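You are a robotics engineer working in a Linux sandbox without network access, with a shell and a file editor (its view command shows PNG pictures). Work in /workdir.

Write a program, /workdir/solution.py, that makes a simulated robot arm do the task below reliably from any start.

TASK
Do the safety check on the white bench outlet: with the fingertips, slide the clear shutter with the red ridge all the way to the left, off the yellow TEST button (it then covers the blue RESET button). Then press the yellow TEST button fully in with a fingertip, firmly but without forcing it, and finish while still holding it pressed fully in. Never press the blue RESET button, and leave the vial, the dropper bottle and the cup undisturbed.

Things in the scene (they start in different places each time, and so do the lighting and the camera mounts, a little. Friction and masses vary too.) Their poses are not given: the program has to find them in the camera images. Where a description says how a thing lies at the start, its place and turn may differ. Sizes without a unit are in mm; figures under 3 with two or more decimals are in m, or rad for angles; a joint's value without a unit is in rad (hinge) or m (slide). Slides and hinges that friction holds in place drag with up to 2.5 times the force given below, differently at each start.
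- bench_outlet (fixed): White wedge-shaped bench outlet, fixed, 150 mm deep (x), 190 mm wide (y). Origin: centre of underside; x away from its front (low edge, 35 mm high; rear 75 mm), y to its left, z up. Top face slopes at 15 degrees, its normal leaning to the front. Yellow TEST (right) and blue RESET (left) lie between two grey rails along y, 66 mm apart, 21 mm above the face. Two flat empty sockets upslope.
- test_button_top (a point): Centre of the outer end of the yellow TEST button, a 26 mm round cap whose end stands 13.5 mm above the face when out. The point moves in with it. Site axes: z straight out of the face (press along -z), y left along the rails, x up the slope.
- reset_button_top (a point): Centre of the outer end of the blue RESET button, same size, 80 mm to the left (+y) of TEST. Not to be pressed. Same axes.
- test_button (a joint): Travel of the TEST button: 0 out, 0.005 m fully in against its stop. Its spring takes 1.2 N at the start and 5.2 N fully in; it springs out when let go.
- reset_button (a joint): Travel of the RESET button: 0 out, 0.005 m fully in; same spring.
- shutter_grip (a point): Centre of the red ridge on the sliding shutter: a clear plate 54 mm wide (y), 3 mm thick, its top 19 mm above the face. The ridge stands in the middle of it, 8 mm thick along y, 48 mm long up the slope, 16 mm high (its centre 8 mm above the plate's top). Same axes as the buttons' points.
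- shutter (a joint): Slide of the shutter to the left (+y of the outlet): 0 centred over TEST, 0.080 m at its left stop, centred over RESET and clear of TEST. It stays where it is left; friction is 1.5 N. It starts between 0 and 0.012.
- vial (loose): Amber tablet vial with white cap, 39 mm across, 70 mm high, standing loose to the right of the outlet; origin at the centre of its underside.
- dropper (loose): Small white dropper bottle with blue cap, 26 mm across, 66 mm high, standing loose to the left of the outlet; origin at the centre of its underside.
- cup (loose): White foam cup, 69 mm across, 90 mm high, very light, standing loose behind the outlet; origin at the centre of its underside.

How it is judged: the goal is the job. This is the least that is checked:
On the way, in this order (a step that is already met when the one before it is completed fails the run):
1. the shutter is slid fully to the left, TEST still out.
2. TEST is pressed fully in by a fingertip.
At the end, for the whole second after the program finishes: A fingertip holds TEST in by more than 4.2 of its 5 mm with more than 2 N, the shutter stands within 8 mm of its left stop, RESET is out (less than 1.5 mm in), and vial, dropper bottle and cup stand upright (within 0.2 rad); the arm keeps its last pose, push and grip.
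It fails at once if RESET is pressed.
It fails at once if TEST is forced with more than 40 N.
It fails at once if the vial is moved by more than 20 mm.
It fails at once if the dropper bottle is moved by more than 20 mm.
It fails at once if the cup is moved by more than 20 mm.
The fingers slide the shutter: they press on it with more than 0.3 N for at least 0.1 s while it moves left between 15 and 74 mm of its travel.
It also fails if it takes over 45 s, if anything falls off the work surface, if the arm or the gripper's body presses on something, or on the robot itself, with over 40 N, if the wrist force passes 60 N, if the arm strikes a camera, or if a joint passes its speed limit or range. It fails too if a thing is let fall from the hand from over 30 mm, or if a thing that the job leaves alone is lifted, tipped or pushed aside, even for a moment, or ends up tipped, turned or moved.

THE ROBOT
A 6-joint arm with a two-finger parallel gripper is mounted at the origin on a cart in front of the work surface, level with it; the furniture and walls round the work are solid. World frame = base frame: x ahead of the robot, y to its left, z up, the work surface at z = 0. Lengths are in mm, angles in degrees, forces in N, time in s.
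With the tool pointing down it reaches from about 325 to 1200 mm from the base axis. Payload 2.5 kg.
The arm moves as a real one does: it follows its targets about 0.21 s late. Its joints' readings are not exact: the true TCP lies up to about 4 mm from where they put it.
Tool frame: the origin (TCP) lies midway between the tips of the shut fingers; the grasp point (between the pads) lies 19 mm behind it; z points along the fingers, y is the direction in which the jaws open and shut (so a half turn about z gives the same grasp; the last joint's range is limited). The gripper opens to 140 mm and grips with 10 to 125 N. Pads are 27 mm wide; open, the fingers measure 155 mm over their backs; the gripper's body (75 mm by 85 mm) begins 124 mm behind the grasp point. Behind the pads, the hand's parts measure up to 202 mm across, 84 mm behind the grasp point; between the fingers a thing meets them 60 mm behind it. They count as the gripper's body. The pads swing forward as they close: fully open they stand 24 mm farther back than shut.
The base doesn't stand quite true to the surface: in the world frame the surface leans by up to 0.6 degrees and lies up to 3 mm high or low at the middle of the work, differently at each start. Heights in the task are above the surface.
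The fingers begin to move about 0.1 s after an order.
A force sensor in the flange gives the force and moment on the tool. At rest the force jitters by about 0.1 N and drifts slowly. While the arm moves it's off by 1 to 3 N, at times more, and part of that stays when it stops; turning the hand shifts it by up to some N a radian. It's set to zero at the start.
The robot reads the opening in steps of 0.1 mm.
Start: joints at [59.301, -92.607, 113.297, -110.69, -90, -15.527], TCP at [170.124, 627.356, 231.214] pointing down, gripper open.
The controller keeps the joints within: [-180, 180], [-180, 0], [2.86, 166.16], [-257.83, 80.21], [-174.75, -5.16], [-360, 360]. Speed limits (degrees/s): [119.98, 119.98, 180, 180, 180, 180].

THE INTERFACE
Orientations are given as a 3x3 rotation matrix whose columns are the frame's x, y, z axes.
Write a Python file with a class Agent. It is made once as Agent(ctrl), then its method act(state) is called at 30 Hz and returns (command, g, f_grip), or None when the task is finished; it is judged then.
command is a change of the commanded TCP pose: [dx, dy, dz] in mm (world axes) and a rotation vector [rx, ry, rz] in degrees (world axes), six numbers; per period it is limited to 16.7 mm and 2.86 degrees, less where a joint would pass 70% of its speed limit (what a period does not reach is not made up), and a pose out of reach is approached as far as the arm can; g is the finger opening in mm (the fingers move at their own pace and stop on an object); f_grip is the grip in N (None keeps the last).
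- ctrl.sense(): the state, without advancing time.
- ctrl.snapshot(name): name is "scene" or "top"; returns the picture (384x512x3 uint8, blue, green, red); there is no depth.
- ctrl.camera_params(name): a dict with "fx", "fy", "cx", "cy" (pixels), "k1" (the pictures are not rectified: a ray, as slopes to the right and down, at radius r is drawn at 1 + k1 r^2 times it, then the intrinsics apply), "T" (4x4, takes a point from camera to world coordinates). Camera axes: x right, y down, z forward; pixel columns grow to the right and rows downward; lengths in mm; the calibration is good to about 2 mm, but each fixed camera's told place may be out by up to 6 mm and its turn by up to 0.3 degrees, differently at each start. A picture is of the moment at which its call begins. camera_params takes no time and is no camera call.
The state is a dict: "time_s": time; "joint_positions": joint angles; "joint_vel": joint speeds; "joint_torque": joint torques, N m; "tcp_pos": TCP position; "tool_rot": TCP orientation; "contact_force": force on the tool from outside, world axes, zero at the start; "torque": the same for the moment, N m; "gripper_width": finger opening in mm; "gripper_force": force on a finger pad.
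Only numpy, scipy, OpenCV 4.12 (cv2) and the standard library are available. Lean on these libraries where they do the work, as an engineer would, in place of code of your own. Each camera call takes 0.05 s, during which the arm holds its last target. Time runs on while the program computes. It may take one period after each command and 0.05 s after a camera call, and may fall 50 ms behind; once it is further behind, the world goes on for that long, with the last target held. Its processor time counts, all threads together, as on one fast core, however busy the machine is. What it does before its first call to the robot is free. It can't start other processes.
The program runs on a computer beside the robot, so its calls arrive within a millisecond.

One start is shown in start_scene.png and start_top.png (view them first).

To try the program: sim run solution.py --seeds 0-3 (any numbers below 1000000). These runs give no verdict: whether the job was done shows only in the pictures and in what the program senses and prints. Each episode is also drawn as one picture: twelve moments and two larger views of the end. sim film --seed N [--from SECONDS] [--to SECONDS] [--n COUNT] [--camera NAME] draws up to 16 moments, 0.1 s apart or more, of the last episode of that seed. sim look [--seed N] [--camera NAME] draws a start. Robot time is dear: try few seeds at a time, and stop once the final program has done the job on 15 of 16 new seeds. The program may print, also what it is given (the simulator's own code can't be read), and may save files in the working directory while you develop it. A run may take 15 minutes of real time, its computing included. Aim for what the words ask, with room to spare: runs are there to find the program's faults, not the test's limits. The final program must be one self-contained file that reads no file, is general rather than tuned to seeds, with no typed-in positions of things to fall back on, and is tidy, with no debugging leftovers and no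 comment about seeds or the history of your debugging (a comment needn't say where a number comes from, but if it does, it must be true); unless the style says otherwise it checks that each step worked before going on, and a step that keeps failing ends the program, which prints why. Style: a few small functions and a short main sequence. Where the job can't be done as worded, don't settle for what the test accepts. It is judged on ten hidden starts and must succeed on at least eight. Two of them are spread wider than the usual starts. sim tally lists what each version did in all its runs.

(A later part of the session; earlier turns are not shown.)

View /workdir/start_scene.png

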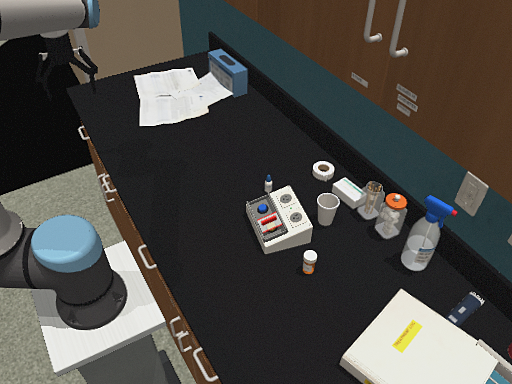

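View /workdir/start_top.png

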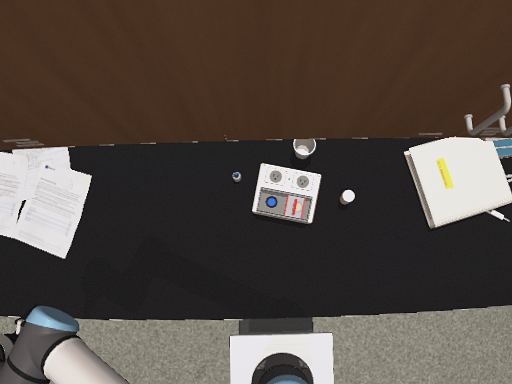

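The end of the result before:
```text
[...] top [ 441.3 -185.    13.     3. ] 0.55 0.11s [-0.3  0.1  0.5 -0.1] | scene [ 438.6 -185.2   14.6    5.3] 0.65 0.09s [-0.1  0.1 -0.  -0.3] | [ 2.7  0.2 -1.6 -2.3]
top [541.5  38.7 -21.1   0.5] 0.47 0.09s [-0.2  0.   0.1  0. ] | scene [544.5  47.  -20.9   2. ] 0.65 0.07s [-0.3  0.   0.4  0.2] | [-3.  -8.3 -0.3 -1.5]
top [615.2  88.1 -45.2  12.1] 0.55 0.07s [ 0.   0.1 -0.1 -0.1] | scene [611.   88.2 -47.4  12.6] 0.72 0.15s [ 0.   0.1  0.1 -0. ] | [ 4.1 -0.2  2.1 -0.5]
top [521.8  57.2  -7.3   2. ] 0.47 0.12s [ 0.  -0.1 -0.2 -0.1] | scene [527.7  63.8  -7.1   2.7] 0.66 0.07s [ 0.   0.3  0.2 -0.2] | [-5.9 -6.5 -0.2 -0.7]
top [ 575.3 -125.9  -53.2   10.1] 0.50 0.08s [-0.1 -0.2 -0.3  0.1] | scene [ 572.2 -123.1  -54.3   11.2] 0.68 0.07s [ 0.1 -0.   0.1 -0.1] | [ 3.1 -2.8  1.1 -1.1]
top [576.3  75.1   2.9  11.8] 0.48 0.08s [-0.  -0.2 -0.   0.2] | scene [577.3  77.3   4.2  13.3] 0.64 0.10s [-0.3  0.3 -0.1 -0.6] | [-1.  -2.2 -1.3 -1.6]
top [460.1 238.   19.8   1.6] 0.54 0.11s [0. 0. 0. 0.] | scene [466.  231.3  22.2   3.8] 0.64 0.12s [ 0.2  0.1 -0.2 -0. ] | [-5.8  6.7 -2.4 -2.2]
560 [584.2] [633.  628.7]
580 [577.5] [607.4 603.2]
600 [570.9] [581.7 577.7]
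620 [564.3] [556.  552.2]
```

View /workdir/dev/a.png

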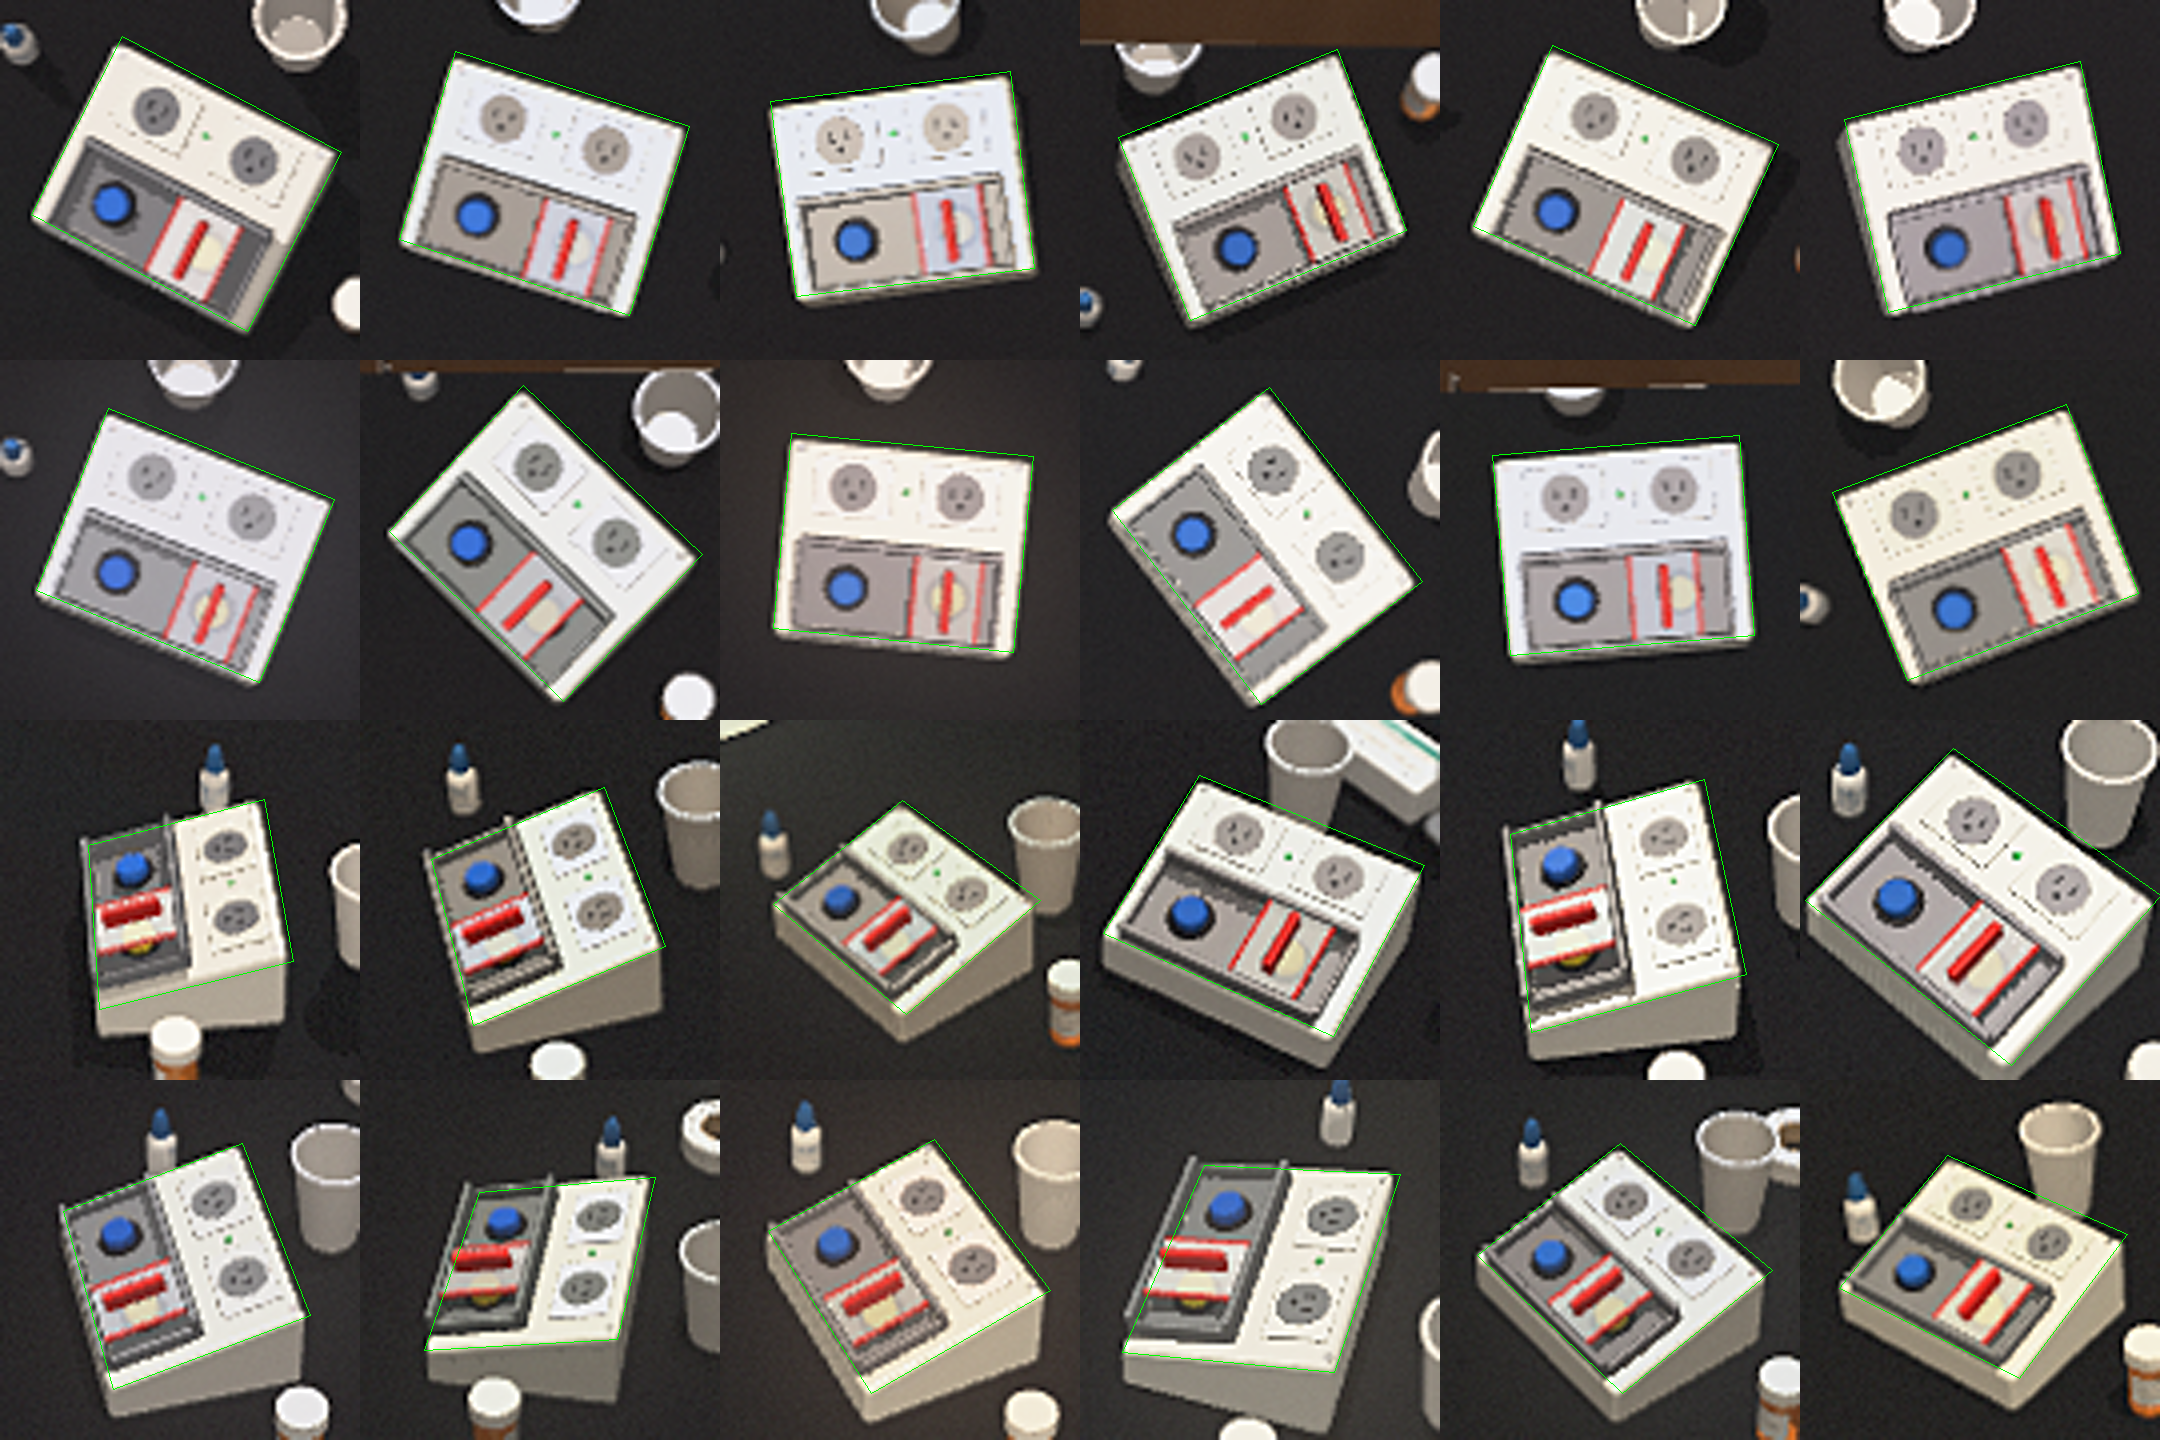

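```bash
cd /workdir; cat > dev/mk.sh <<'E'
cat solution.py > logged.py
cat >> logged.py <<'F'

import pickle
_A=Agent
class Agent(_A):
    def act(s,st):
        r=super().act(st)
        if not hasattr(s,'log'): s.log=[]
        s.log.append((st,r,s.origin,s.axes))
        if r is None:
            n=int(abs(s.ctrl.camera_params('top')['T'][0,3])*1000)
            pickle.dump((s.log,{k:(s.ctrl.snapshot(k),s.ctrl.camera_params(k)) for k in('scene','top')}),open(f'dev/L{n}.pkl','wb'))
            print('log',n,'origin',s.log[0][2].round(1),'yaw',np.degrees(np.arctan2(s.axes[1,0],s.axes[0,0])).round(),'corr',((s.origin-s.log[0][2])@s.axes).round(1),'tip',s.tip().round(2),'F',(st['contact_force']@s.axes).round(1))
        return r
F
E
cat > dev/p.py <<'E'
import pickle,sys,numpy as np
np.set_printoptions(precision=2,suppress=True,linewidth=150)
L,_=pickle.load(open(f'dev/L{sys.argv[1]}.pkl','rb'))
o,A=L[0][2:]
for st,r,_,_ in L[::int(sys.argv[4])]:
    if float(sys.argv[2])<=st['time_s']<=float(sys.argv[3]): print('%.2f'%st['time_s'],(st['tcp_pos']-o)@A,st['contact_force']@A,'%.1f %.1f'%(st['gripper_width'],st['gripper_force']), None if r is None else r[0][:3]@A)
E
sh dev/mk.sh; sim run logged.py --seeds 0; python3 dev/p.py 349315 0 45 3
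```

```text
seed 0: ran (25.72 s, 0.05 s of it while the program computed)
  peaks (forces smoothed over 0.04 s; joint_speed as a share of its limit): {'wrist_N': 25.84, 'joint_speed': 0.37}
  printed:
    push 7.999739526071404 [-4.53252561e-03 -5.08811252e-02  8.58828947e+00]
    push 10.095721258826364 [ 6.57986506e-03 -4.64926952e-02  8.54058928e+00]
    log 349315 origin [ 509.2 -171.9   45. ] yaw -54.0 corr [0.  0.7 1.1] tip [ 0.01 -0.05  8.54] F [ 5.5 -4.9  9.6]
seed 0 drawn, picture: /workdir/pics/film_21_0.png
1 run
0.00 [-767.8   200.21  398.51] [0. 0. 0.] 140.0 0.0 [ 0.18 -0.   -0.09]
0.25 [-767.74  200.23  398.49] [ 0.01 -0.13  0.01] 140.0 0.0 [ 1.26 -0.01 -0.63]
0.35 [-767.02  200.23  398.14] [-0.76  0.31  0.21] 117.7 0.0 [ 2.33 -0.02 -1.16]
0.45 [-764.36  200.23  396.83] [-0.55  0.2   0.26] 92.7 0.0 [ 3.35 -0.02 -1.67]
0.55 [-759.07  200.22  394.21] [-1.15  0.09 -0.44] 67.6 0.0 [ 4.33 -0.03 -2.15]
0.65 [-750.86  200.15  390.06] [-1.32  0.49  0.57] 42.7 0.0 [ 5.24 -0.04 -2.61]
0.75 [-739.74  200.21  384.64] [-0.47 -0.62  0.93] 17.7 0.0 [ 6.08 -0.04 -3.02]
0.85 [-725.8   200.22  377.77] [0.66 0.3  0.15] 0.2 0.0 [ 6.82 -0.05 -3.39]
0.95 [-709.25  200.21  369.58] [ 0.37 -0.08 -0.4 ] 0.0 0.0 [ 7.46 -0.05 -3.71]
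1.05 [-690.32  200.2   360.21] [0.45 0.96 0.18] 0.0 0.0 [ 7.99 -0.06 -3.97]
1.15 [-669.29  200.19  349.79] [ 1.25  1.59 -0.18] 0.0 0.0 [ 8.4  -0.06 -4.18]
1.25 [-646.49  200.15  338.48] [1.36 1.03 0.04] 0.0 0.0 [ 8.69 -0.06 -4.32]
1.35 [-622.26  200.1   326.44] [ 0.97  1.48 -1.3 ] 0.0 0.0 [ 8.84 -0.06 -4.39]
1.45 [-596.96  200.02  313.85] [ 3.34  0.83 -0.69] 0.0 0.0 [ 8.86 -0.06 -4.41]
1.55 [-570.99  199.91  300.91] [ 2.7   1.94 -0.15] 0.0 0.0 [ 8.75 -0.06 -4.35]
1.65 [-544.72  199.78  287.82] [3.55 2.44 0.31] 0.0 0.0 [ 8.51 -0.06 -4.23]
1.75 [-518.54  199.61  274.76] [ 3.71  2.06 -1.  ] 0.0 0.0 [ 8.14 -0.06 -4.05]
1.85 [-492.85  199.42  261.94] [ 5.48  1.98 -1.4 ] 0.0 0.0 [ 7.65 -0.05 -3.8 ]
1.95 [-468.02  199.19  249.55] [ 6.18  2.41 -1.51] 0.0 0.0 [ 7.05 -0.05 -3.5 ]
2.05 [-444.41  198.94  237.79] [ 6.85  2.08 -1.03] 0.0 0.0 [ 6.34 -0.05 -3.15]
2.15 [-422.35  198.76  226.89] [ 5.7   0.94 -1.2 ] 0.0 0.0 [ 5.53 -0.04 -2.75]
2.25 [-402.26  198.41  216.81] [ 7.4   0.88 -0.46] 0.0 0.0 [ 4.64 -0.03 -2.31]
2.35 [-384.35  198.13  207.89] [ 7.53  0.53 -1.55] 0.0 0.0 [ 3.69 -0.03 -1.83]
2.45 [-368.91  197.87  200.21] [ 7.02  0.55 -1.25] 0.0 0.0 [ 2.67 -0.02 -1.33]
2.55 [-356.17  197.63  193.89] [ 7.98  0.03 -1.33] 0.0 0.0 [ 1.62 -0.01 -0.8 ]
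2.65 [-346.34  197.43  189.  ] [ 8.39  0.27 -1.37] 0.0 0.0 [ 0.54 -0.   -0.27]
2.75 [-339.55  197.28  185.62] [ 7.89  0.11 -1.58] 0.0 0.0 [0. 0. 0.]
2.85 [-335.78  197.18  183.75] [ 8.54 -0.53 -1.15] 0.0 0.0 [0. 0. 0.]
2.95 [-334.08  197.14  182.93] [ 8.12  0.05 -0.99] 0.0 0.0 [0. 0. 0.]
3.05 [-333.39  197.12  182.59] [ 8.14  0.03 -1.19] 0.0 0.0 [0. 0. 0.]
3.15 [-333.11  197.12  182.47] [ 8.07  0.1  -1.59] 0.0 0.0 [ 0.81 -0.51 -0.22]
3.25 [-332.79  196.99  182.36] [ 8.03  0.2  -0.96] 0.0 0.0 [ 2.42 -1.52 -0.65]
3.35 [-330.84  195.81  181.84] [ 7.79 -0.18 -0.72] 0.0 0.0 [ 3.95 -2.49 -1.06]
3.45 [-325.61  192.58  180.44] [ 7.28  0.07 -0.36] 0.0 0.0 [ 5.37 -3.38 -1.44]
3.55 [-316.28  186.84  177.97] [ 7.84  0.1  -1.64] 0.0 0.0 [ 6.63 -4.17 -1.78]
3.65 [-302.77  178.55  174.38] [ 7.07 -0.31 -1.26] 0.0 0.0 [ 7.7  -4.84 -2.06]
3.75 [-285.35  167.82  169.7 ] [ 7.62 -0.12 -1.36] 0.0 0.0 [ 8.54 -5.37 -2.29]
3.85 [-264.41  155.02  164.16] [ 8.66 -0.01 -0.84] 0.0 0.0 [ 9.13 -5.74 -2.45]
3.95 [-240.64  140.4   157.8 ] [ 7.82 -0.37 -1.37] 0.0 0.0 [ 9.45 -5.94 -2.53]
4.05 [-214.7   124.43  150.86] [ 8.82 -0.89 -0.96] 0.0 0.0 [ 9.5  -5.97 -2.55]
4.15 [-187.45  107.49  143.49] [ 9.4  -1.69 -1.63] 0.0 0.0 [ 9.27 -5.83 -2.48]
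4.25 [-159.6    90.11  135.97] [10.06 -2.07 -0.67] 0.0 0.0 [ 8.76 -5.51 -2.35]
4.35 [-131.96   72.77  128.54] [ 9.91 -2.52 -2.17] 0.0 0.0 [ 8.   -5.03 -2.15]
4.45 [-105.35   55.95  121.36] [ 9.21 -1.75 -1.94] 0.0 0.0 [ 7.01 -4.41 -1.88]
4.55 [-80.49  40.14 114.73] [ 9.28 -1.61 -1.89] 0.0 0.0 [ 5.81 -3.65 -1.56]
4.65 [-58.14  25.81 108.76] [10.22 -2.76 -1.71] 0.0 0.0 [ 4.44 -2.79 -1.19]
4.75 [-38.95  13.4  103.62] [10.83 -4.4  -0.8 ] 0.0 0.0 [ 2.94 -1.85 -0.79]
4.85 [-23.46   3.32  99.47] [10.79 -4.1  -1.85] 0.0 0.0 [ 1.35 -0.85 -0.36]
4.95 [-12.13  -4.12  96.42] [10.28 -3.62 -1.37] 0.0 0.0 [0. 0. 0.]
5.05 [-5.24 -8.69 94.55] [10.32 -4.11 -1.23] 0.0 0.0 [0. 0. 0.]
5.15 [ -1.97 -10.89  93.72] [ 9.56 -4.54 -1.47] 0.0 0.0 [0. 0. 0.]
5.25 [ -0.64 -11.81  93.3 ] [10.15 -4.36 -1.04] 0.0 0.0 [0. 0. 0.]
5.35 [ -0.1  -12.17  93.15] [ 9.62 -3.46 -0.7 ] 0.0 0.0 [ 0.   -0.   -0.14]
5.45 [  0.11 -12.31  93.07] [ 9.59 -3.75 -0.83] 0.0 0.0 [ 0.   -0.   -0.96]
5.55 [  0.24 -12.35  92.51] [ 9.83 -3.69 -0.32] 0.0 0.0 [ 0.   -0.01 -1.69]
5.65 [  0.31 -12.36  90.48] [ 9.54 -4.05 -0.21] 0.0 0.0 [ 0.   -0.01 -2.23]
5.75 [  0.37 -12.38  86.71] [10.23 -3.82 -0.39] 0.0 0.0 [ 0.01 -0.01 -2.55]
5.85 [  0.4  -12.4   81.21] [10.   -3.75 -0.74] 0.0 0.0 [ 0.01 -0.01 -2.59]
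5.95 [  0.42 -12.43  74.5 ] [10.49 -3.37 -0.6 ] 0.0 0.0 [ 0.01 -0.01 -2.37]
6.05 [  0.41 -12.47  67.23] [ 9.89 -3.95 -0.57] 0.0 0.0 [ 0.   -0.01 -1.89]
6.15 [  0.38 -12.52  60.17] [ 9.93 -3.75 -0.63] 0.0 0.0 [ 0.   -0.01 -1.22]
6.25 [  0.34 -12.57  54.03] [ 9.8  -4.28 -0.87] 0.0 0.0 [ 0.   -0.   -0.42]
6.35 [  0.29 -12.62  49.46] [ 9.92 -3.81 -0.66] 0.0 0.0 [0. 0. 0.]
6.45 [  0.28 -12.64  46.86] [ 9.75 -3.85 -0.91] 0.0 0.0 [0. 0. 0.]
6.55 [  0.29 -12.64  45.68] [ 9.98 -4.14 -0.82] 0.0 0.0 [0. 0. 0.]
6.65 [  0.32 -12.64  45.21] [ 9.86 -3.93 -0.84] 0.0 0.0 [0. 0. 0.]
6.75 [  0.33 -12.64  45.02] [ 9.83 -3.61 -0.34] 0.0 0.0 [0. 0. 0.]
6.85 [  0.34 -12.63  44.96] [ 9.93 -3.74 -0.56] 0.0 0.0 [0. 0. 0.]
6.95 [  0.34 -12.63  44.93] [ 9.63 -3.87 -0.46] 0.0 0.0 [ 0.   -0.   -0.27]
7.05 [  0.36 -12.62  44.81] [ 9.95 -3.94 -0.53] 0.0 0.0 [ 0.   -0.   -0.27]
7.15 [  0.36 -12.62  44.37] [ 9.61 -3.91 -0.52] 0.0 0.0 [ 0.   -0.   -0.27]
7.25 [  0.35 -12.62  43.73] [ 9.59 -3.84 -0.94] 0.0 0.0 [ 0.   -0.   -0.27]
7.35 [  0.35 -12.62  42.99] [ 9.93 -3.5  -0.5 ] 0.0 0.0 [ 0.   -0.   -0.27]
7.45 [  0.35 -12.62  42.21] [10.05 -3.76 -0.76] 0.0 0.0 [ 0.   -0.   -0.27]
7.55 [  0.35 -12.62  41.42] [ 9.98 -3.58 -0.66] 0.0 0.0 [ 0.   -0.   -0.27]
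7.65 [  0.35 -12.63  40.62] [10.04 -3.73 -0.76] 0.0 0.0 [ 0.   -0.   -0.27]
7.75 [  0.34 -12.62  39.82] [ 9.72 -3.66 -0.89] 0.0 0.0 [ 0.   -0.   -0.27]
7.85 [  0.34 -12.63  39.02] [ 9.98 -3.58 -0.8 ] 0.0 0.0 [ 0.   -0.   -0.27]
7.95 [  0.35 -12.62  38.22] [ 9.89 -3.54 -0.71] 0.0 0.0 [ 0.   -0.   -0.27]
8.05 [  0.34 -12.63  37.42] [ 9.72 -3.42 -0.91] 0.0 0.0 [ 0.   -0.   -0.27]
8.15 [  0.34 -12.63  36.62] [ 9.82 -3.71 -0.59] 0.0 0.0 [ 0.   -0.   -0.27]
8.25 [  0.34 -12.63  35.82] [10.21 -3.96 -0.44] 0.0 0.0 [ 0.   -0.   -0.27]
8.35 [  0.34 -12.63  35.02] [10.2  -4.27 -0.18] 0.0 0.0 [ 0.   -0.   -0.27]
8.45 [  0.34 -12.63  34.22] [ 9.87 -3.92 -0.25] 0.0 0.0 [ 0.   -0.   -0.27]
8.55 [  0.34 -12.63  33.42] [ 9.86 -3.93 -0.74] 0.0 0.0 [ 0.   -0.   -0.27]
8.65 [  0.34 -12.63  32.63] [10.26 -4.1  -0.97] 0.0 0.0 [ 0.   -0.   -0.27]
8.75 [  0.34 -12.62  31.83] [ 9.9  -3.77 -0.78] 0.0 0.0 [ 0.   -0.   -0.27]
8.85 [  0.34 -12.63  31.02] [ 9.76 -3.83 -0.83] 0.0 0.0 [ 0.   -0.   -0.27]
8.95 [  0.34 -12.63  30.23] [ 9.69 -4.31 -0.55] 0.0 0.0 [ 0.   -0.   -0.27]
9.05 [  0.34 -12.63  29.42] [10.06 -4.38 -0.82] 0.0 0.0 [ 0.   -0.   -0.27]
9.15 [  0.34 -12.63  28.63] [10.03 -4.03 -0.7 ] 0.0 0.0 [ 0.   -0.   -0.27]
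9.25 [  0.34 -12.63  27.82] [ 9.94 -4.08 -0.41] 0.0 0.0 [ 0.   -0.   -0.27]
9.35 [  0.34 -12.63  27.03] [10.15 -3.74 -0.68] 0.0 0.0 [ 0.   -0.   -0.27]
9.45 [  0.34 -12.63  26.23] [ 9.9  -3.92 -0.68] 0.0 0.0 [ 0.   -0.   -0.27]
9.55 [  0.34 -12.63  25.43] [10.01 -3.85 -0.76] 0.0 0.0 [ 0.   -0.   -0.27]
9.65 [  0.34 -12.63  24.62] [10.37 -4.19 -0.63] 0.0 0.0 [ 0.   -0.   -0.27]
9.75 [  0.34 -12.63  23.82] [10.23 -4.35 -0.81] 0.0 0.0 [ 0.   -0.   -0.27]
9.85 [  0.34 -12.63  23.03] [10.26 -3.81 -0.38] 0.0 0.0 [ 0.   -0.   -0.27]
9.95 [  0.34 -12.63  22.23] [10.14 -4.01 -0.39] 0.0 0.0 [ 0.   -0.   -0.27]
10.05 [  0.34 -12.63  21.43] [ 9.84 -4.15 -0.69] 0.0 0.0 [ 0.   -0.   -0.27]
10.15 [  0.34 -12.63  20.63] [ 9.87 -3.68 -0.63] 0.0 0.0 [ 0.   -0.   -0.27]
10.25 [  0.44 -12.62  19.93] [ 3.12 -7.2  19.11] 0.0 9.8 [0. 0. 0.]
10.35 [  0.49 -12.48  19.9 ] [ 1.45 -6.54 21.32] 0.0 11.1 [0. 0. 0.]
10.45 [  0.42 -12.46  20.06] [ 5.24 -4.25 10.51] 0.0 5.6 [0. 0. 0.]
10.55 [  0.38 -12.46  20.13] [ 7.13 -3.03  6.  ] 0.0 3.4 [-0.01  0.    0.18]
10.65 [  0.36 -12.46  20.19] [ 8.45 -2.6   3.07] 0.0 1.9 [-0.06  0.01  0.97]
10.75 [  0.24 -12.61  20.76] [ 9.93 -4.17 -0.84] 0.0 0.0 [-0.05  0.01  0.79]
10.85 [  0.14 -12.62  22.47] [ 9.87 -4.09 -1.19] 0.0 0.0 [0. 0. 0.]
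10.95 [  0.09 -12.58  24.32] [10.03 -3.75 -1.35] 0.0 0.0 [0. 0. 0.]
11.05 [  0.04 -12.56  25.34] [ 9.96 -3.62 -1.4 ] 0.0 0.0 [0. 0. 0.]
11.15 [  0.03 -12.55  25.79] [ 9.77 -4.   -1.78] 0.0 0.0 [0. 0. 0.]
11.25 [ -0.03 -12.57  25.95] [ 9.91 -4.03 -1.68] 0.0 0.0 [0. 0. 0.]
11.35 [ -0.04 -12.57  26.02] [ 9.8  -4.04 -1.7 ] 0.0 0.0 [0. 0. 0.]
11.45 [ -0.04 -12.57  26.04] [ 9.67 -4.12 -1.61] 0.0 0.0 [-0.    0.83  0.  ]
11.55 [ -0.05 -12.44  26.05] [ 9.79 -3.95 -1.54] 0.0 0.0 [-0.    0.83  0.  ]
11.65 [ -0.05 -11.4   26.06] [ 9.89 -4.11 -1.02] 0.0 0.0 [-0.    0.83  0.  ]
11.75 [-0.04 -9.56 26.06] [10.5  -4.35 -1.28] 0.0 0.0 [-0.    0.83  0.  ]
11.85 [-0.04 -7.33 26.06] [10.15 -4.48 -1.11] 0.0 0.0 [-0.    0.83  0.  ]
11.95 [-0.04 -4.94 26.06] [10.39 -3.77 -1.63] 0.0 0.0 [-0.    0.83  0.  ]
12.05 [-0.03 -2.48 26.06] [ 9.72 -4.39 -1.5 ] 0.0 0.0 [-0.    0.83  0.  ]
12.15 [-0.05 -0.16 26.03] [ 9.78 -6.92  0.38] -0.0 1.5 [-0.    0.83  0.  ]
12.25 [-0.07  2.32 26.03] [ 8.74 -6.91  1.32] -0.0 1.5 [-0.    0.83  0.  ]
12.35 [-0.09  4.82 26.03] [ 8.52 -6.92  1.78] -0.0 1.5 [-0.    0.83  0.  ]
12.45 [-0.11  7.31 26.02] [ 8.51 -7.5   1.68] -0.0 1.5 [-0.    0.83  0.  ]
12.55 [-0.13  9.81 26.01] [ 8.47 -6.96  2.03] -0.0 1.5 [-0.    0.83  0.  ]
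12.65 [-0.14 12.31 26.  ] [ 8.63 -6.95  1.45] -0.0 1.5 [-0.    0.83  0.  ]
12.75 [-0.16 14.81 26.  ] [ 8.42 -7.52  1.68] -0.0 1.5 [-0.    0.83  0.  ]
12.85 [-0.18 17.3  25.99] [ 8.38 -7.33  1.38] -0.0 1.5 [-0.    0.83  0.  ]
12.95 [-0.19 19.8  25.98] [ 8.65 -7.5   1.29] -0.0 1.5 [-0.    0.83  0.  ]
13.05 [-0.21 22.29 25.97] [ 8.65 -7.23  1.14] -0.0 1.5 [-0.    0.83  0.  ]
13.15 [-0.22 24.79 25.96] [ 8.62 -6.98  0.94] -0.0 1.5 [-0.    0.83  0.  ]
13.25 [-0.24 27.29 25.95] [ 8.19 -7.32  0.99] -0.0 1.5 [-0.    0.83  0.  ]
13.35 [-0.25 29.78 25.95] [ 8.33 -7.29  1.23] -0.0 1.5 [-0.    0.83  0.  ]
13.45 [-0.27 32.28 25.94] [ 7.55 -7.33  1.56] -0.0 1.5 [-0.    0.83  0.  ]
13.55 [-0.28 34.77 25.93] [ 7.63 -7.15  0.96] -0.0 1.5 [-0.    0.83  0.  ]
13.65 [-0.29 37.27 25.93] [ 7.9  -7.44  0.6 ] -0.0 1.5 [-0.    0.83  0.  ]
13.75 [-0.3  39.77 25.92] [ 7.93 -7.15  0.89] -0.0 1.5 [-0.    0.83  0.  ]
13.85 [-0.31 42.27 25.91] [ 7.79 -7.28  1.09] -0.0 1.5 [-0.    0.83  0.  ]
13.95 [-0.33 44.76 25.91] [ 7.34 -7.78  1.1 ] -0.0 1.5 [-0.    0.83  0.  ]
14.05 [-0.34 47.26 25.9 ] [ 7.29 -7.22  0.79] -0.0 1.5 [-0.    0.83  0.  ]
14.15 [-0.35 49.75 25.89] [ 7.22 -6.99  0.8 ] -0.0 1.5 [0. 0. 0.]
14.25 [-0.35 51.9  25.89] [ 7.77 -7.03  0.72] -0.0 1.4 [0. 0. 0.]
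14.35 [-0.36 53.04 25.89] [ 7.8  -7.09  0.72] -0.0 1.4 [0. 0. 0.]
14.45 [-0.37 53.54 25.89] [ 7.76 -7.27  0.74] -0.0 1.4 [-0.   0.2  0. ]
14.55 [-0.37 53.82 25.89] [ 7.72 -7.3   0.84] -0.0 1.4 [-0.   0.2  0. ]
14.65 [-0.38 54.23 25.89] [ 7.71 -7.35  0.7 ] -0.0 1.4 [-0.   0.2  0. ]
14.75 [-0.37 54.74 25.89] [ 7.75 -7.38  0.61] -0.0 1.4 [-0.   0.2  0. ]
14.85 [-0.38 55.3  25.89] [ 7.72 -7.32  0.78] -0.0 1.4 [-0.   0.2  0. ]
14.95 [-0.38 55.89 25.88] [ 7.63 -7.24  0.48] -0.0 1.4 [-0.   0.2  0. ]
15.05 [-0.39 56.48 25.88] [ 8.04 -7.26  0.68] -0.0 1.4 [-0.   0.2  0. ]
15.15 [-0.39 57.07 25.88] [ 7.29 -7.57  0.73] -0.0 1.4 [-0.   0.2  0. ]
15.25 [-0.39 57.67 25.88] [ 7.74 -7.15  0.76] -0.0 1.4 [-0.   0.2  0. ]
15.35 [-0.39 58.27 25.88] [ 7.89 -7.36  0.72] -0.0 1.4 [-0.   0.2  0. ]
15.45 [-0.39 58.87 25.88] [ 7.72 -6.98  0.52] -0.0 1.4 [-0.   0.2  0. ]
15.55 [-0.4  59.47 25.87] [ 7.79 -7.58  0.34] -0.0 1.4 [-0.   0.2  0. ]
15.65 [-0.4  60.07 25.87] [ 8.17 -7.07  0.16] -0.0 1.4 [-0.   0.2  0. ]
15.75 [-0.4  60.67 25.87] [ 7.86 -6.86  0.37] -0.0 1.4 [-0.   0.2  0. ]
15.85 [-0.4  61.27 25.87] [ 7.51 -7.03  0.57] -0.0 1.4 [-0.   0.2  0. ]
15.95 [-0.41 61.87 25.87] [ 7.23 -6.82  0.7 ] -0.0 1.4 [-0.   0.2  0. ]
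16.05 [-0.41 62.47 25.87] [ 7.44 -7.19  0.45] -0.0 1.4 [-0.   0.2  0. ]
16.15 [-0.42 63.06 25.87] [ 7.35 -7.07  0.52] -0.0 1.4 [-0.   0.2  0. ]
16.25 [-0.41 63.66 25.87] [ 7.58 -7.06  0.49] -0.0 1.4 [-0.   0.2  0. ]
16.35 [-0.42 64.26 25.87] [ 7.37 -7.23  0.85] -0.0 1.4 [-0.   0.2  0. ]
16.45 [-0.42 64.86 25.86] [ 7.37 -7.26  0.44] -0.0 1.4 [-0.   0.2  0. ]
16.55 [-0.43 65.46 25.86] [ 7.11 -6.96  0.73] -0.0 1.4 [-0.   0.2  0. ]
16.65 [-0.43 66.06 25.86] [ 7.33 -7.05  0.57] -0.0 1.4 [-0.   0.2  0. ]
16.75 [-0.43 66.66 25.86] [ 7.24 -7.08  0.31] -0.0 1.4 [-0.   0.2  0. ]
16.85 [-0.43 67.26 25.86] [ 7.29 -6.97  0.58] -0.0 1.4 [-0.   0.2  0. ]
16.95 [-0.43 67.86 25.86] [ 7.86 -7.14  0.06] -0.0 1.4 [-0.   0.2  0. ]
17.05 [-0.45 68.35 25.83] [  7.52 -10.27   2.24] -0.0 3.0 [-0.   0.2  0. ]
17.15 [-0.45 68.68 25.8 ] [  6.59 -15.15   5.65] -0.0 5.3 [ 0.   -1.14 -0.  ]
17.25 [-0.45 68.86 25.77] [  5.75 -17.72   7.97] -0.0 6.7 [0. 0. 0.]
17.35 [-0.41 68.72 25.78] [  6.71 -16.24   6.14] -0.0 6.0 [0. 0. 0.]
17.45 [-0.41 68.66 25.79] [  7.   -15.44   5.48] -0.0 5.6 [0. 0. 0.]
17.55 [-0.41 68.63 25.79] [  7.13 -14.82   4.78] -0.0 5.3 [ 0.  -0.5  0. ]
17.65 [-0.42 68.49 25.8 ] [  7.24 -12.66   3.25] -0.0 4.2 [ 0.01 -1.07  0.  ]
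17.75 [-0.36 67.83 25.88] [ 9.53 -3.98 -1.4 ] -0.0 0.0 [ 0.01 -1.58  0.01]
17.85 [-0.02 65.75 26.07] [ 9.45 -3.21 -1.41] -0.0 0.0 [ 0.01 -2.01  0.01]
17.95 [ 0.03 61.99 26.1 ] [ 9.53 -2.97 -0.54] -0.0 0.0 [ 0.01 -2.33  0.01]
18.05 [ 0.07 56.88 26.13] [10.   -3.24 -0.8 ] -0.0 0.0 [ 0.02 -2.53  0.01]
18.15 [ 0.13 50.65 26.16] [ 9.77 -3.57 -1.24] -0.0 0.0 [ 0.02 -2.6   0.01]
18.25 [ 0.19 43.64 26.19] [ 9.88 -4.26 -1.28] -0.0 0.0 [ 0.02 -2.53  0.01]
18.35 [ 0.24 36.19 26.23] [10.21 -3.41 -0.9 ] -0.0 0.0 [ 0.01 -2.33  0.01]
18.45 [ 0.29 28.7  26.26] [ 9.78 -3.83 -0.79] -0.0 0.0 [ 0.01 -2.01  0.01]
18.55 [ 0.33 21.57 26.3 ] [ 9.66 -3.72 -0.54] -0.0 0.0 [ 0.01 -1.58  0.01]
18.65 [ 0.35 15.17 26.32] [ 9.32 -3.57 -1.48] -0.0 0.0 [ 0.01 -1.07  0.  ]
18.75 [ 0.36  9.83 26.34] [10.07 -3.83 -1.03] -0.0 0.0 [ 0.  -0.5  0. ]
18.85 [ 0.37  5.83 26.36] [ 9.84 -3.68 -1.12] -0.0 0.0 [0. 0. 0.]
18.95 [ 0.36  3.37 26.37] [10.05 -3.43 -1.35] -0.0 0.0 [0. 0. 0.]
19.05 [ 0.37  2.2  26.37] [10.47 -3.46 -1.23] -0.0 0.0 [0. 0. 0.]
19.15 [ 0.37  1.71 26.37] [10.28 -3.28 -1.16] -0.0 0.0 [0. 0. 0.]
19.25 [ 0.37  1.51 26.38] [ 9.96 -3.32 -1.04] -0.0 0.0 [-0.01 -0.03 -0.26]
19.35 [ 0.37  1.43 26.33] [ 9.95 -3.38 -1.11] -0.0 0.0 [-0.06 -0.14 -1.43]
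19.45 [ 0.4   1.34 25.41] [ 9.76 -3.52 -0.46] -0.0 0.0 [-0.05 -0.11 -1.17]
19.55 [ 0.29  1.09 22.85] [ 9.9  -3.54 -0.99] -0.0 0.0 [0. 0. 0.]
19.65 [ 0.09  0.8  20.15] [ 9.73 -3.52 -0.55] -0.0 0.0 [0. 0. 0.]
19.75 [-0.01  0.64 18.65] [ 9.89 -3.97 -0.65] -0.0 0.0 [0. 0. 0.]
19.85 [-0.02  0.58 18.01] [ 9.88 -3.94 -0.74] -0.0 0.0 [0. 0. 0.]
19.95 [-0.01  0.56 17.76] [ 9.98 -3.98 -0.42] -0.0 0.0 [0. 0. 0.]
20.05 [-0.01  0.55 17.66] [ 9.8  -3.9  -0.62] -0.0 0.0 [0. 0. 0.]
20.15 [-0.    0.55 17.63] [10.19 -3.68 -0.45] -0.0 0.0 [0. 0. 0.]
20.25 [-0.    0.56 17.61] [ 9.88 -3.67 -0.47] -0.0 0.0 [-0.  -0.  -0.1]
20.35 [-0.    0.56 17.59] [ 9.85 -3.69 -0.45] -0.0 0.0 [-0.  -0.  -0.1]
20.45 [ 0.    0.56 17.47] [ 9.95 -3.66 -0.45] -0.0 0.0 [-0.  -0.  -0.1]
20.55 [ 0.    0.56 17.25] [ 9.96 -3.76 -0.68] -0.0 0.0 [-0.  -0.  -0.1]
20.65 [-0.    0.56 16.98] [10.   -3.51 -0.58] -0.0 0.0 [-0.  -0.  -0.1]
20.75 [-0.    0.56 16.69] [10.07 -3.57 -0.56] -0.0 0.0 [-0.  -0.  -0.1]
20.85 [-0.01  0.56 16.39] [10.09 -3.81 -0.32] -0.0 0.0 [-0.  -0.  -0.1]
20.95 [-0.    0.56 16.09] [ 9.85 -3.63 -0.51] -0.0 0.0 [-0.  -0.  -0.1]
21.05 [-0.    0.56 15.79] [ 9.91 -3.8  -0.52] -0.0 0.0 [-0.  -0.  -0.1]
21.15 [-0.01  0.56 15.49] [ 9.84 -3.51 -0.61] -0.0 0.0 [-0.  -0.  -0.1]
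21.25 [-0.    0.56 15.2 ] [ 9.94 -3.67 -0.58] -0.0 0.0 [-0.  -0.  -0.1]
21.35 [-0.01  0.56 14.89] [ 9.9  -3.86 -0.47] -0.0 0.0 [-0.  -0.  -0.1]
21.45 [ 0.01  0.57 14.61] [ 9.47 -3.67  0.75] -0.0 0.6 [-0.  -0.  -0.1]
21.55 [ 0.01  0.57 14.32] [ 8.77 -3.9   0.98] -0.0 0.7 [-0.  -0.  -0.1]
21.65 [ 0.    0.58 14.02] [ 8.89 -3.54  1.13] -0.0 0.8 [-0.  -0.  -0.1]
21.75 [ 0.    0.58 13.72] [ 8.53 -3.5   1.23] -0.0 1.0 [-0.  -0.  -0.1]
21.85 [ 0.    0.58 13.42] [ 9.09 -3.57  1.7 ] -0.0 1.1 [-0.  -0.  -0.1]
21.95 [ 0.    0.58 13.13] [ 8.79 -3.91  1.79] -0.0 1.2 [-0.  -0.  -0.1]
22.05 [ 0.    0.58 12.83] [ 8.66 -3.96  2.24] -0.0 1.3 [-0.  -0.  -0.1]
22.15 [-0.    0.59 12.53] [ 8.3  -4.    2.22] -0.0 1.4 [-0.  -0.  -0.1]
22.25 [ 0.    0.59 12.24] [ 8.42 -4.19  2.38] -0.0 1.5 [-0.  -0.  -0.1]
22.35 [-0.    0.59 11.94] [ 8.04 -3.78  2.74] -0.0 1.7 [-0.  -0.  -0.1]
22.45 [ 0.    0.59 11.64] [ 8.22 -3.88  3.05] 0.0 1.8 [-0.  -0.  -0.1]
22.55 [-0.    0.59 11.34] [ 8.11 -4.08  2.92] 0.0 1.9 [-0.  -0.  -0.1]
22.65 [-0.01  0.6  11.05] [ 8.19 -4.2   3.49] 0.0 2.0 [-0.  -0.  -0.1]
22.75 [-0.01  0.6  10.75] [ 7.97 -3.89  3.46] 0.0 2.1 [-0.  -0.  -0.1]
22.85 [-0.01  0.6  10.45] [ 7.83 -3.77  3.81] 0.0 2.3 [-0.  -0.  -0.1]
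22.95 [-0.01  0.6  10.15] [ 7.68 -4.02  4.21] 0.0 2.4 [-0.  -0.  -0.1]
23.05 [-0.01  0.6   9.86] [ 7.77 -4.38  4.68] 0.0 2.5 [-0.  -0.  -0.1]
23.15 [0.02 0.62 9.6 ] [ 5.16 -5.04 11.41] 0.0 6.1 [0.   0.   0.68]
23.25 [0.05 0.64 9.5 ] [ 3.09 -6.06 16.56] 0.0 8.6 [0. 0. 0.]
23.35 [0.02 0.64 9.6 ] [ 4.79 -5.3  11.69] 0.0 6.2 [0. 0. 0.]
23.45 [0.01 0.64 9.66] [ 5.78 -5.    9.09] 0.0 4.9 [0. 0. 0.]
23.55 [-0.    0.63  9.68] [ 6.19 -4.63  8.27] 0.0 4.4 [0. 0. 0.]
23.65 [-0.    0.63  9.69] [ 6.51 -4.77  7.68] 0.0 4.2 [0. 0. 0.]
23.75 [-0.01  0.63  9.69] [ 6.11 -4.71  7.57] 0.0 4.1 [0. 0. 0.]
23.85 [-0.01  0.63  9.69] [ 6.35 -4.51  7.5 ] 0.0 4.1 [0. 0. 0.]
23.95 [-0.    0.63  9.69] [ 6.47 -4.4   7.53] 0.0 4.1 [0. 0. 0.]
24.05 [0.   0.63 9.67] [ 5.98 -4.59  8.51] 0.0 4.7 [0. 0. 0.]
24.15 [0.   0.63 9.65] [ 5.89 -4.82  9.52] 0.0 5.0 [0. 0. 0.]
24.25 [0.01 0.63 9.65] [ 5.67 -4.8   9.68] 0.0 5.1 [0. 0. 0.]
```

View /workdir/pics/film_21_0.png

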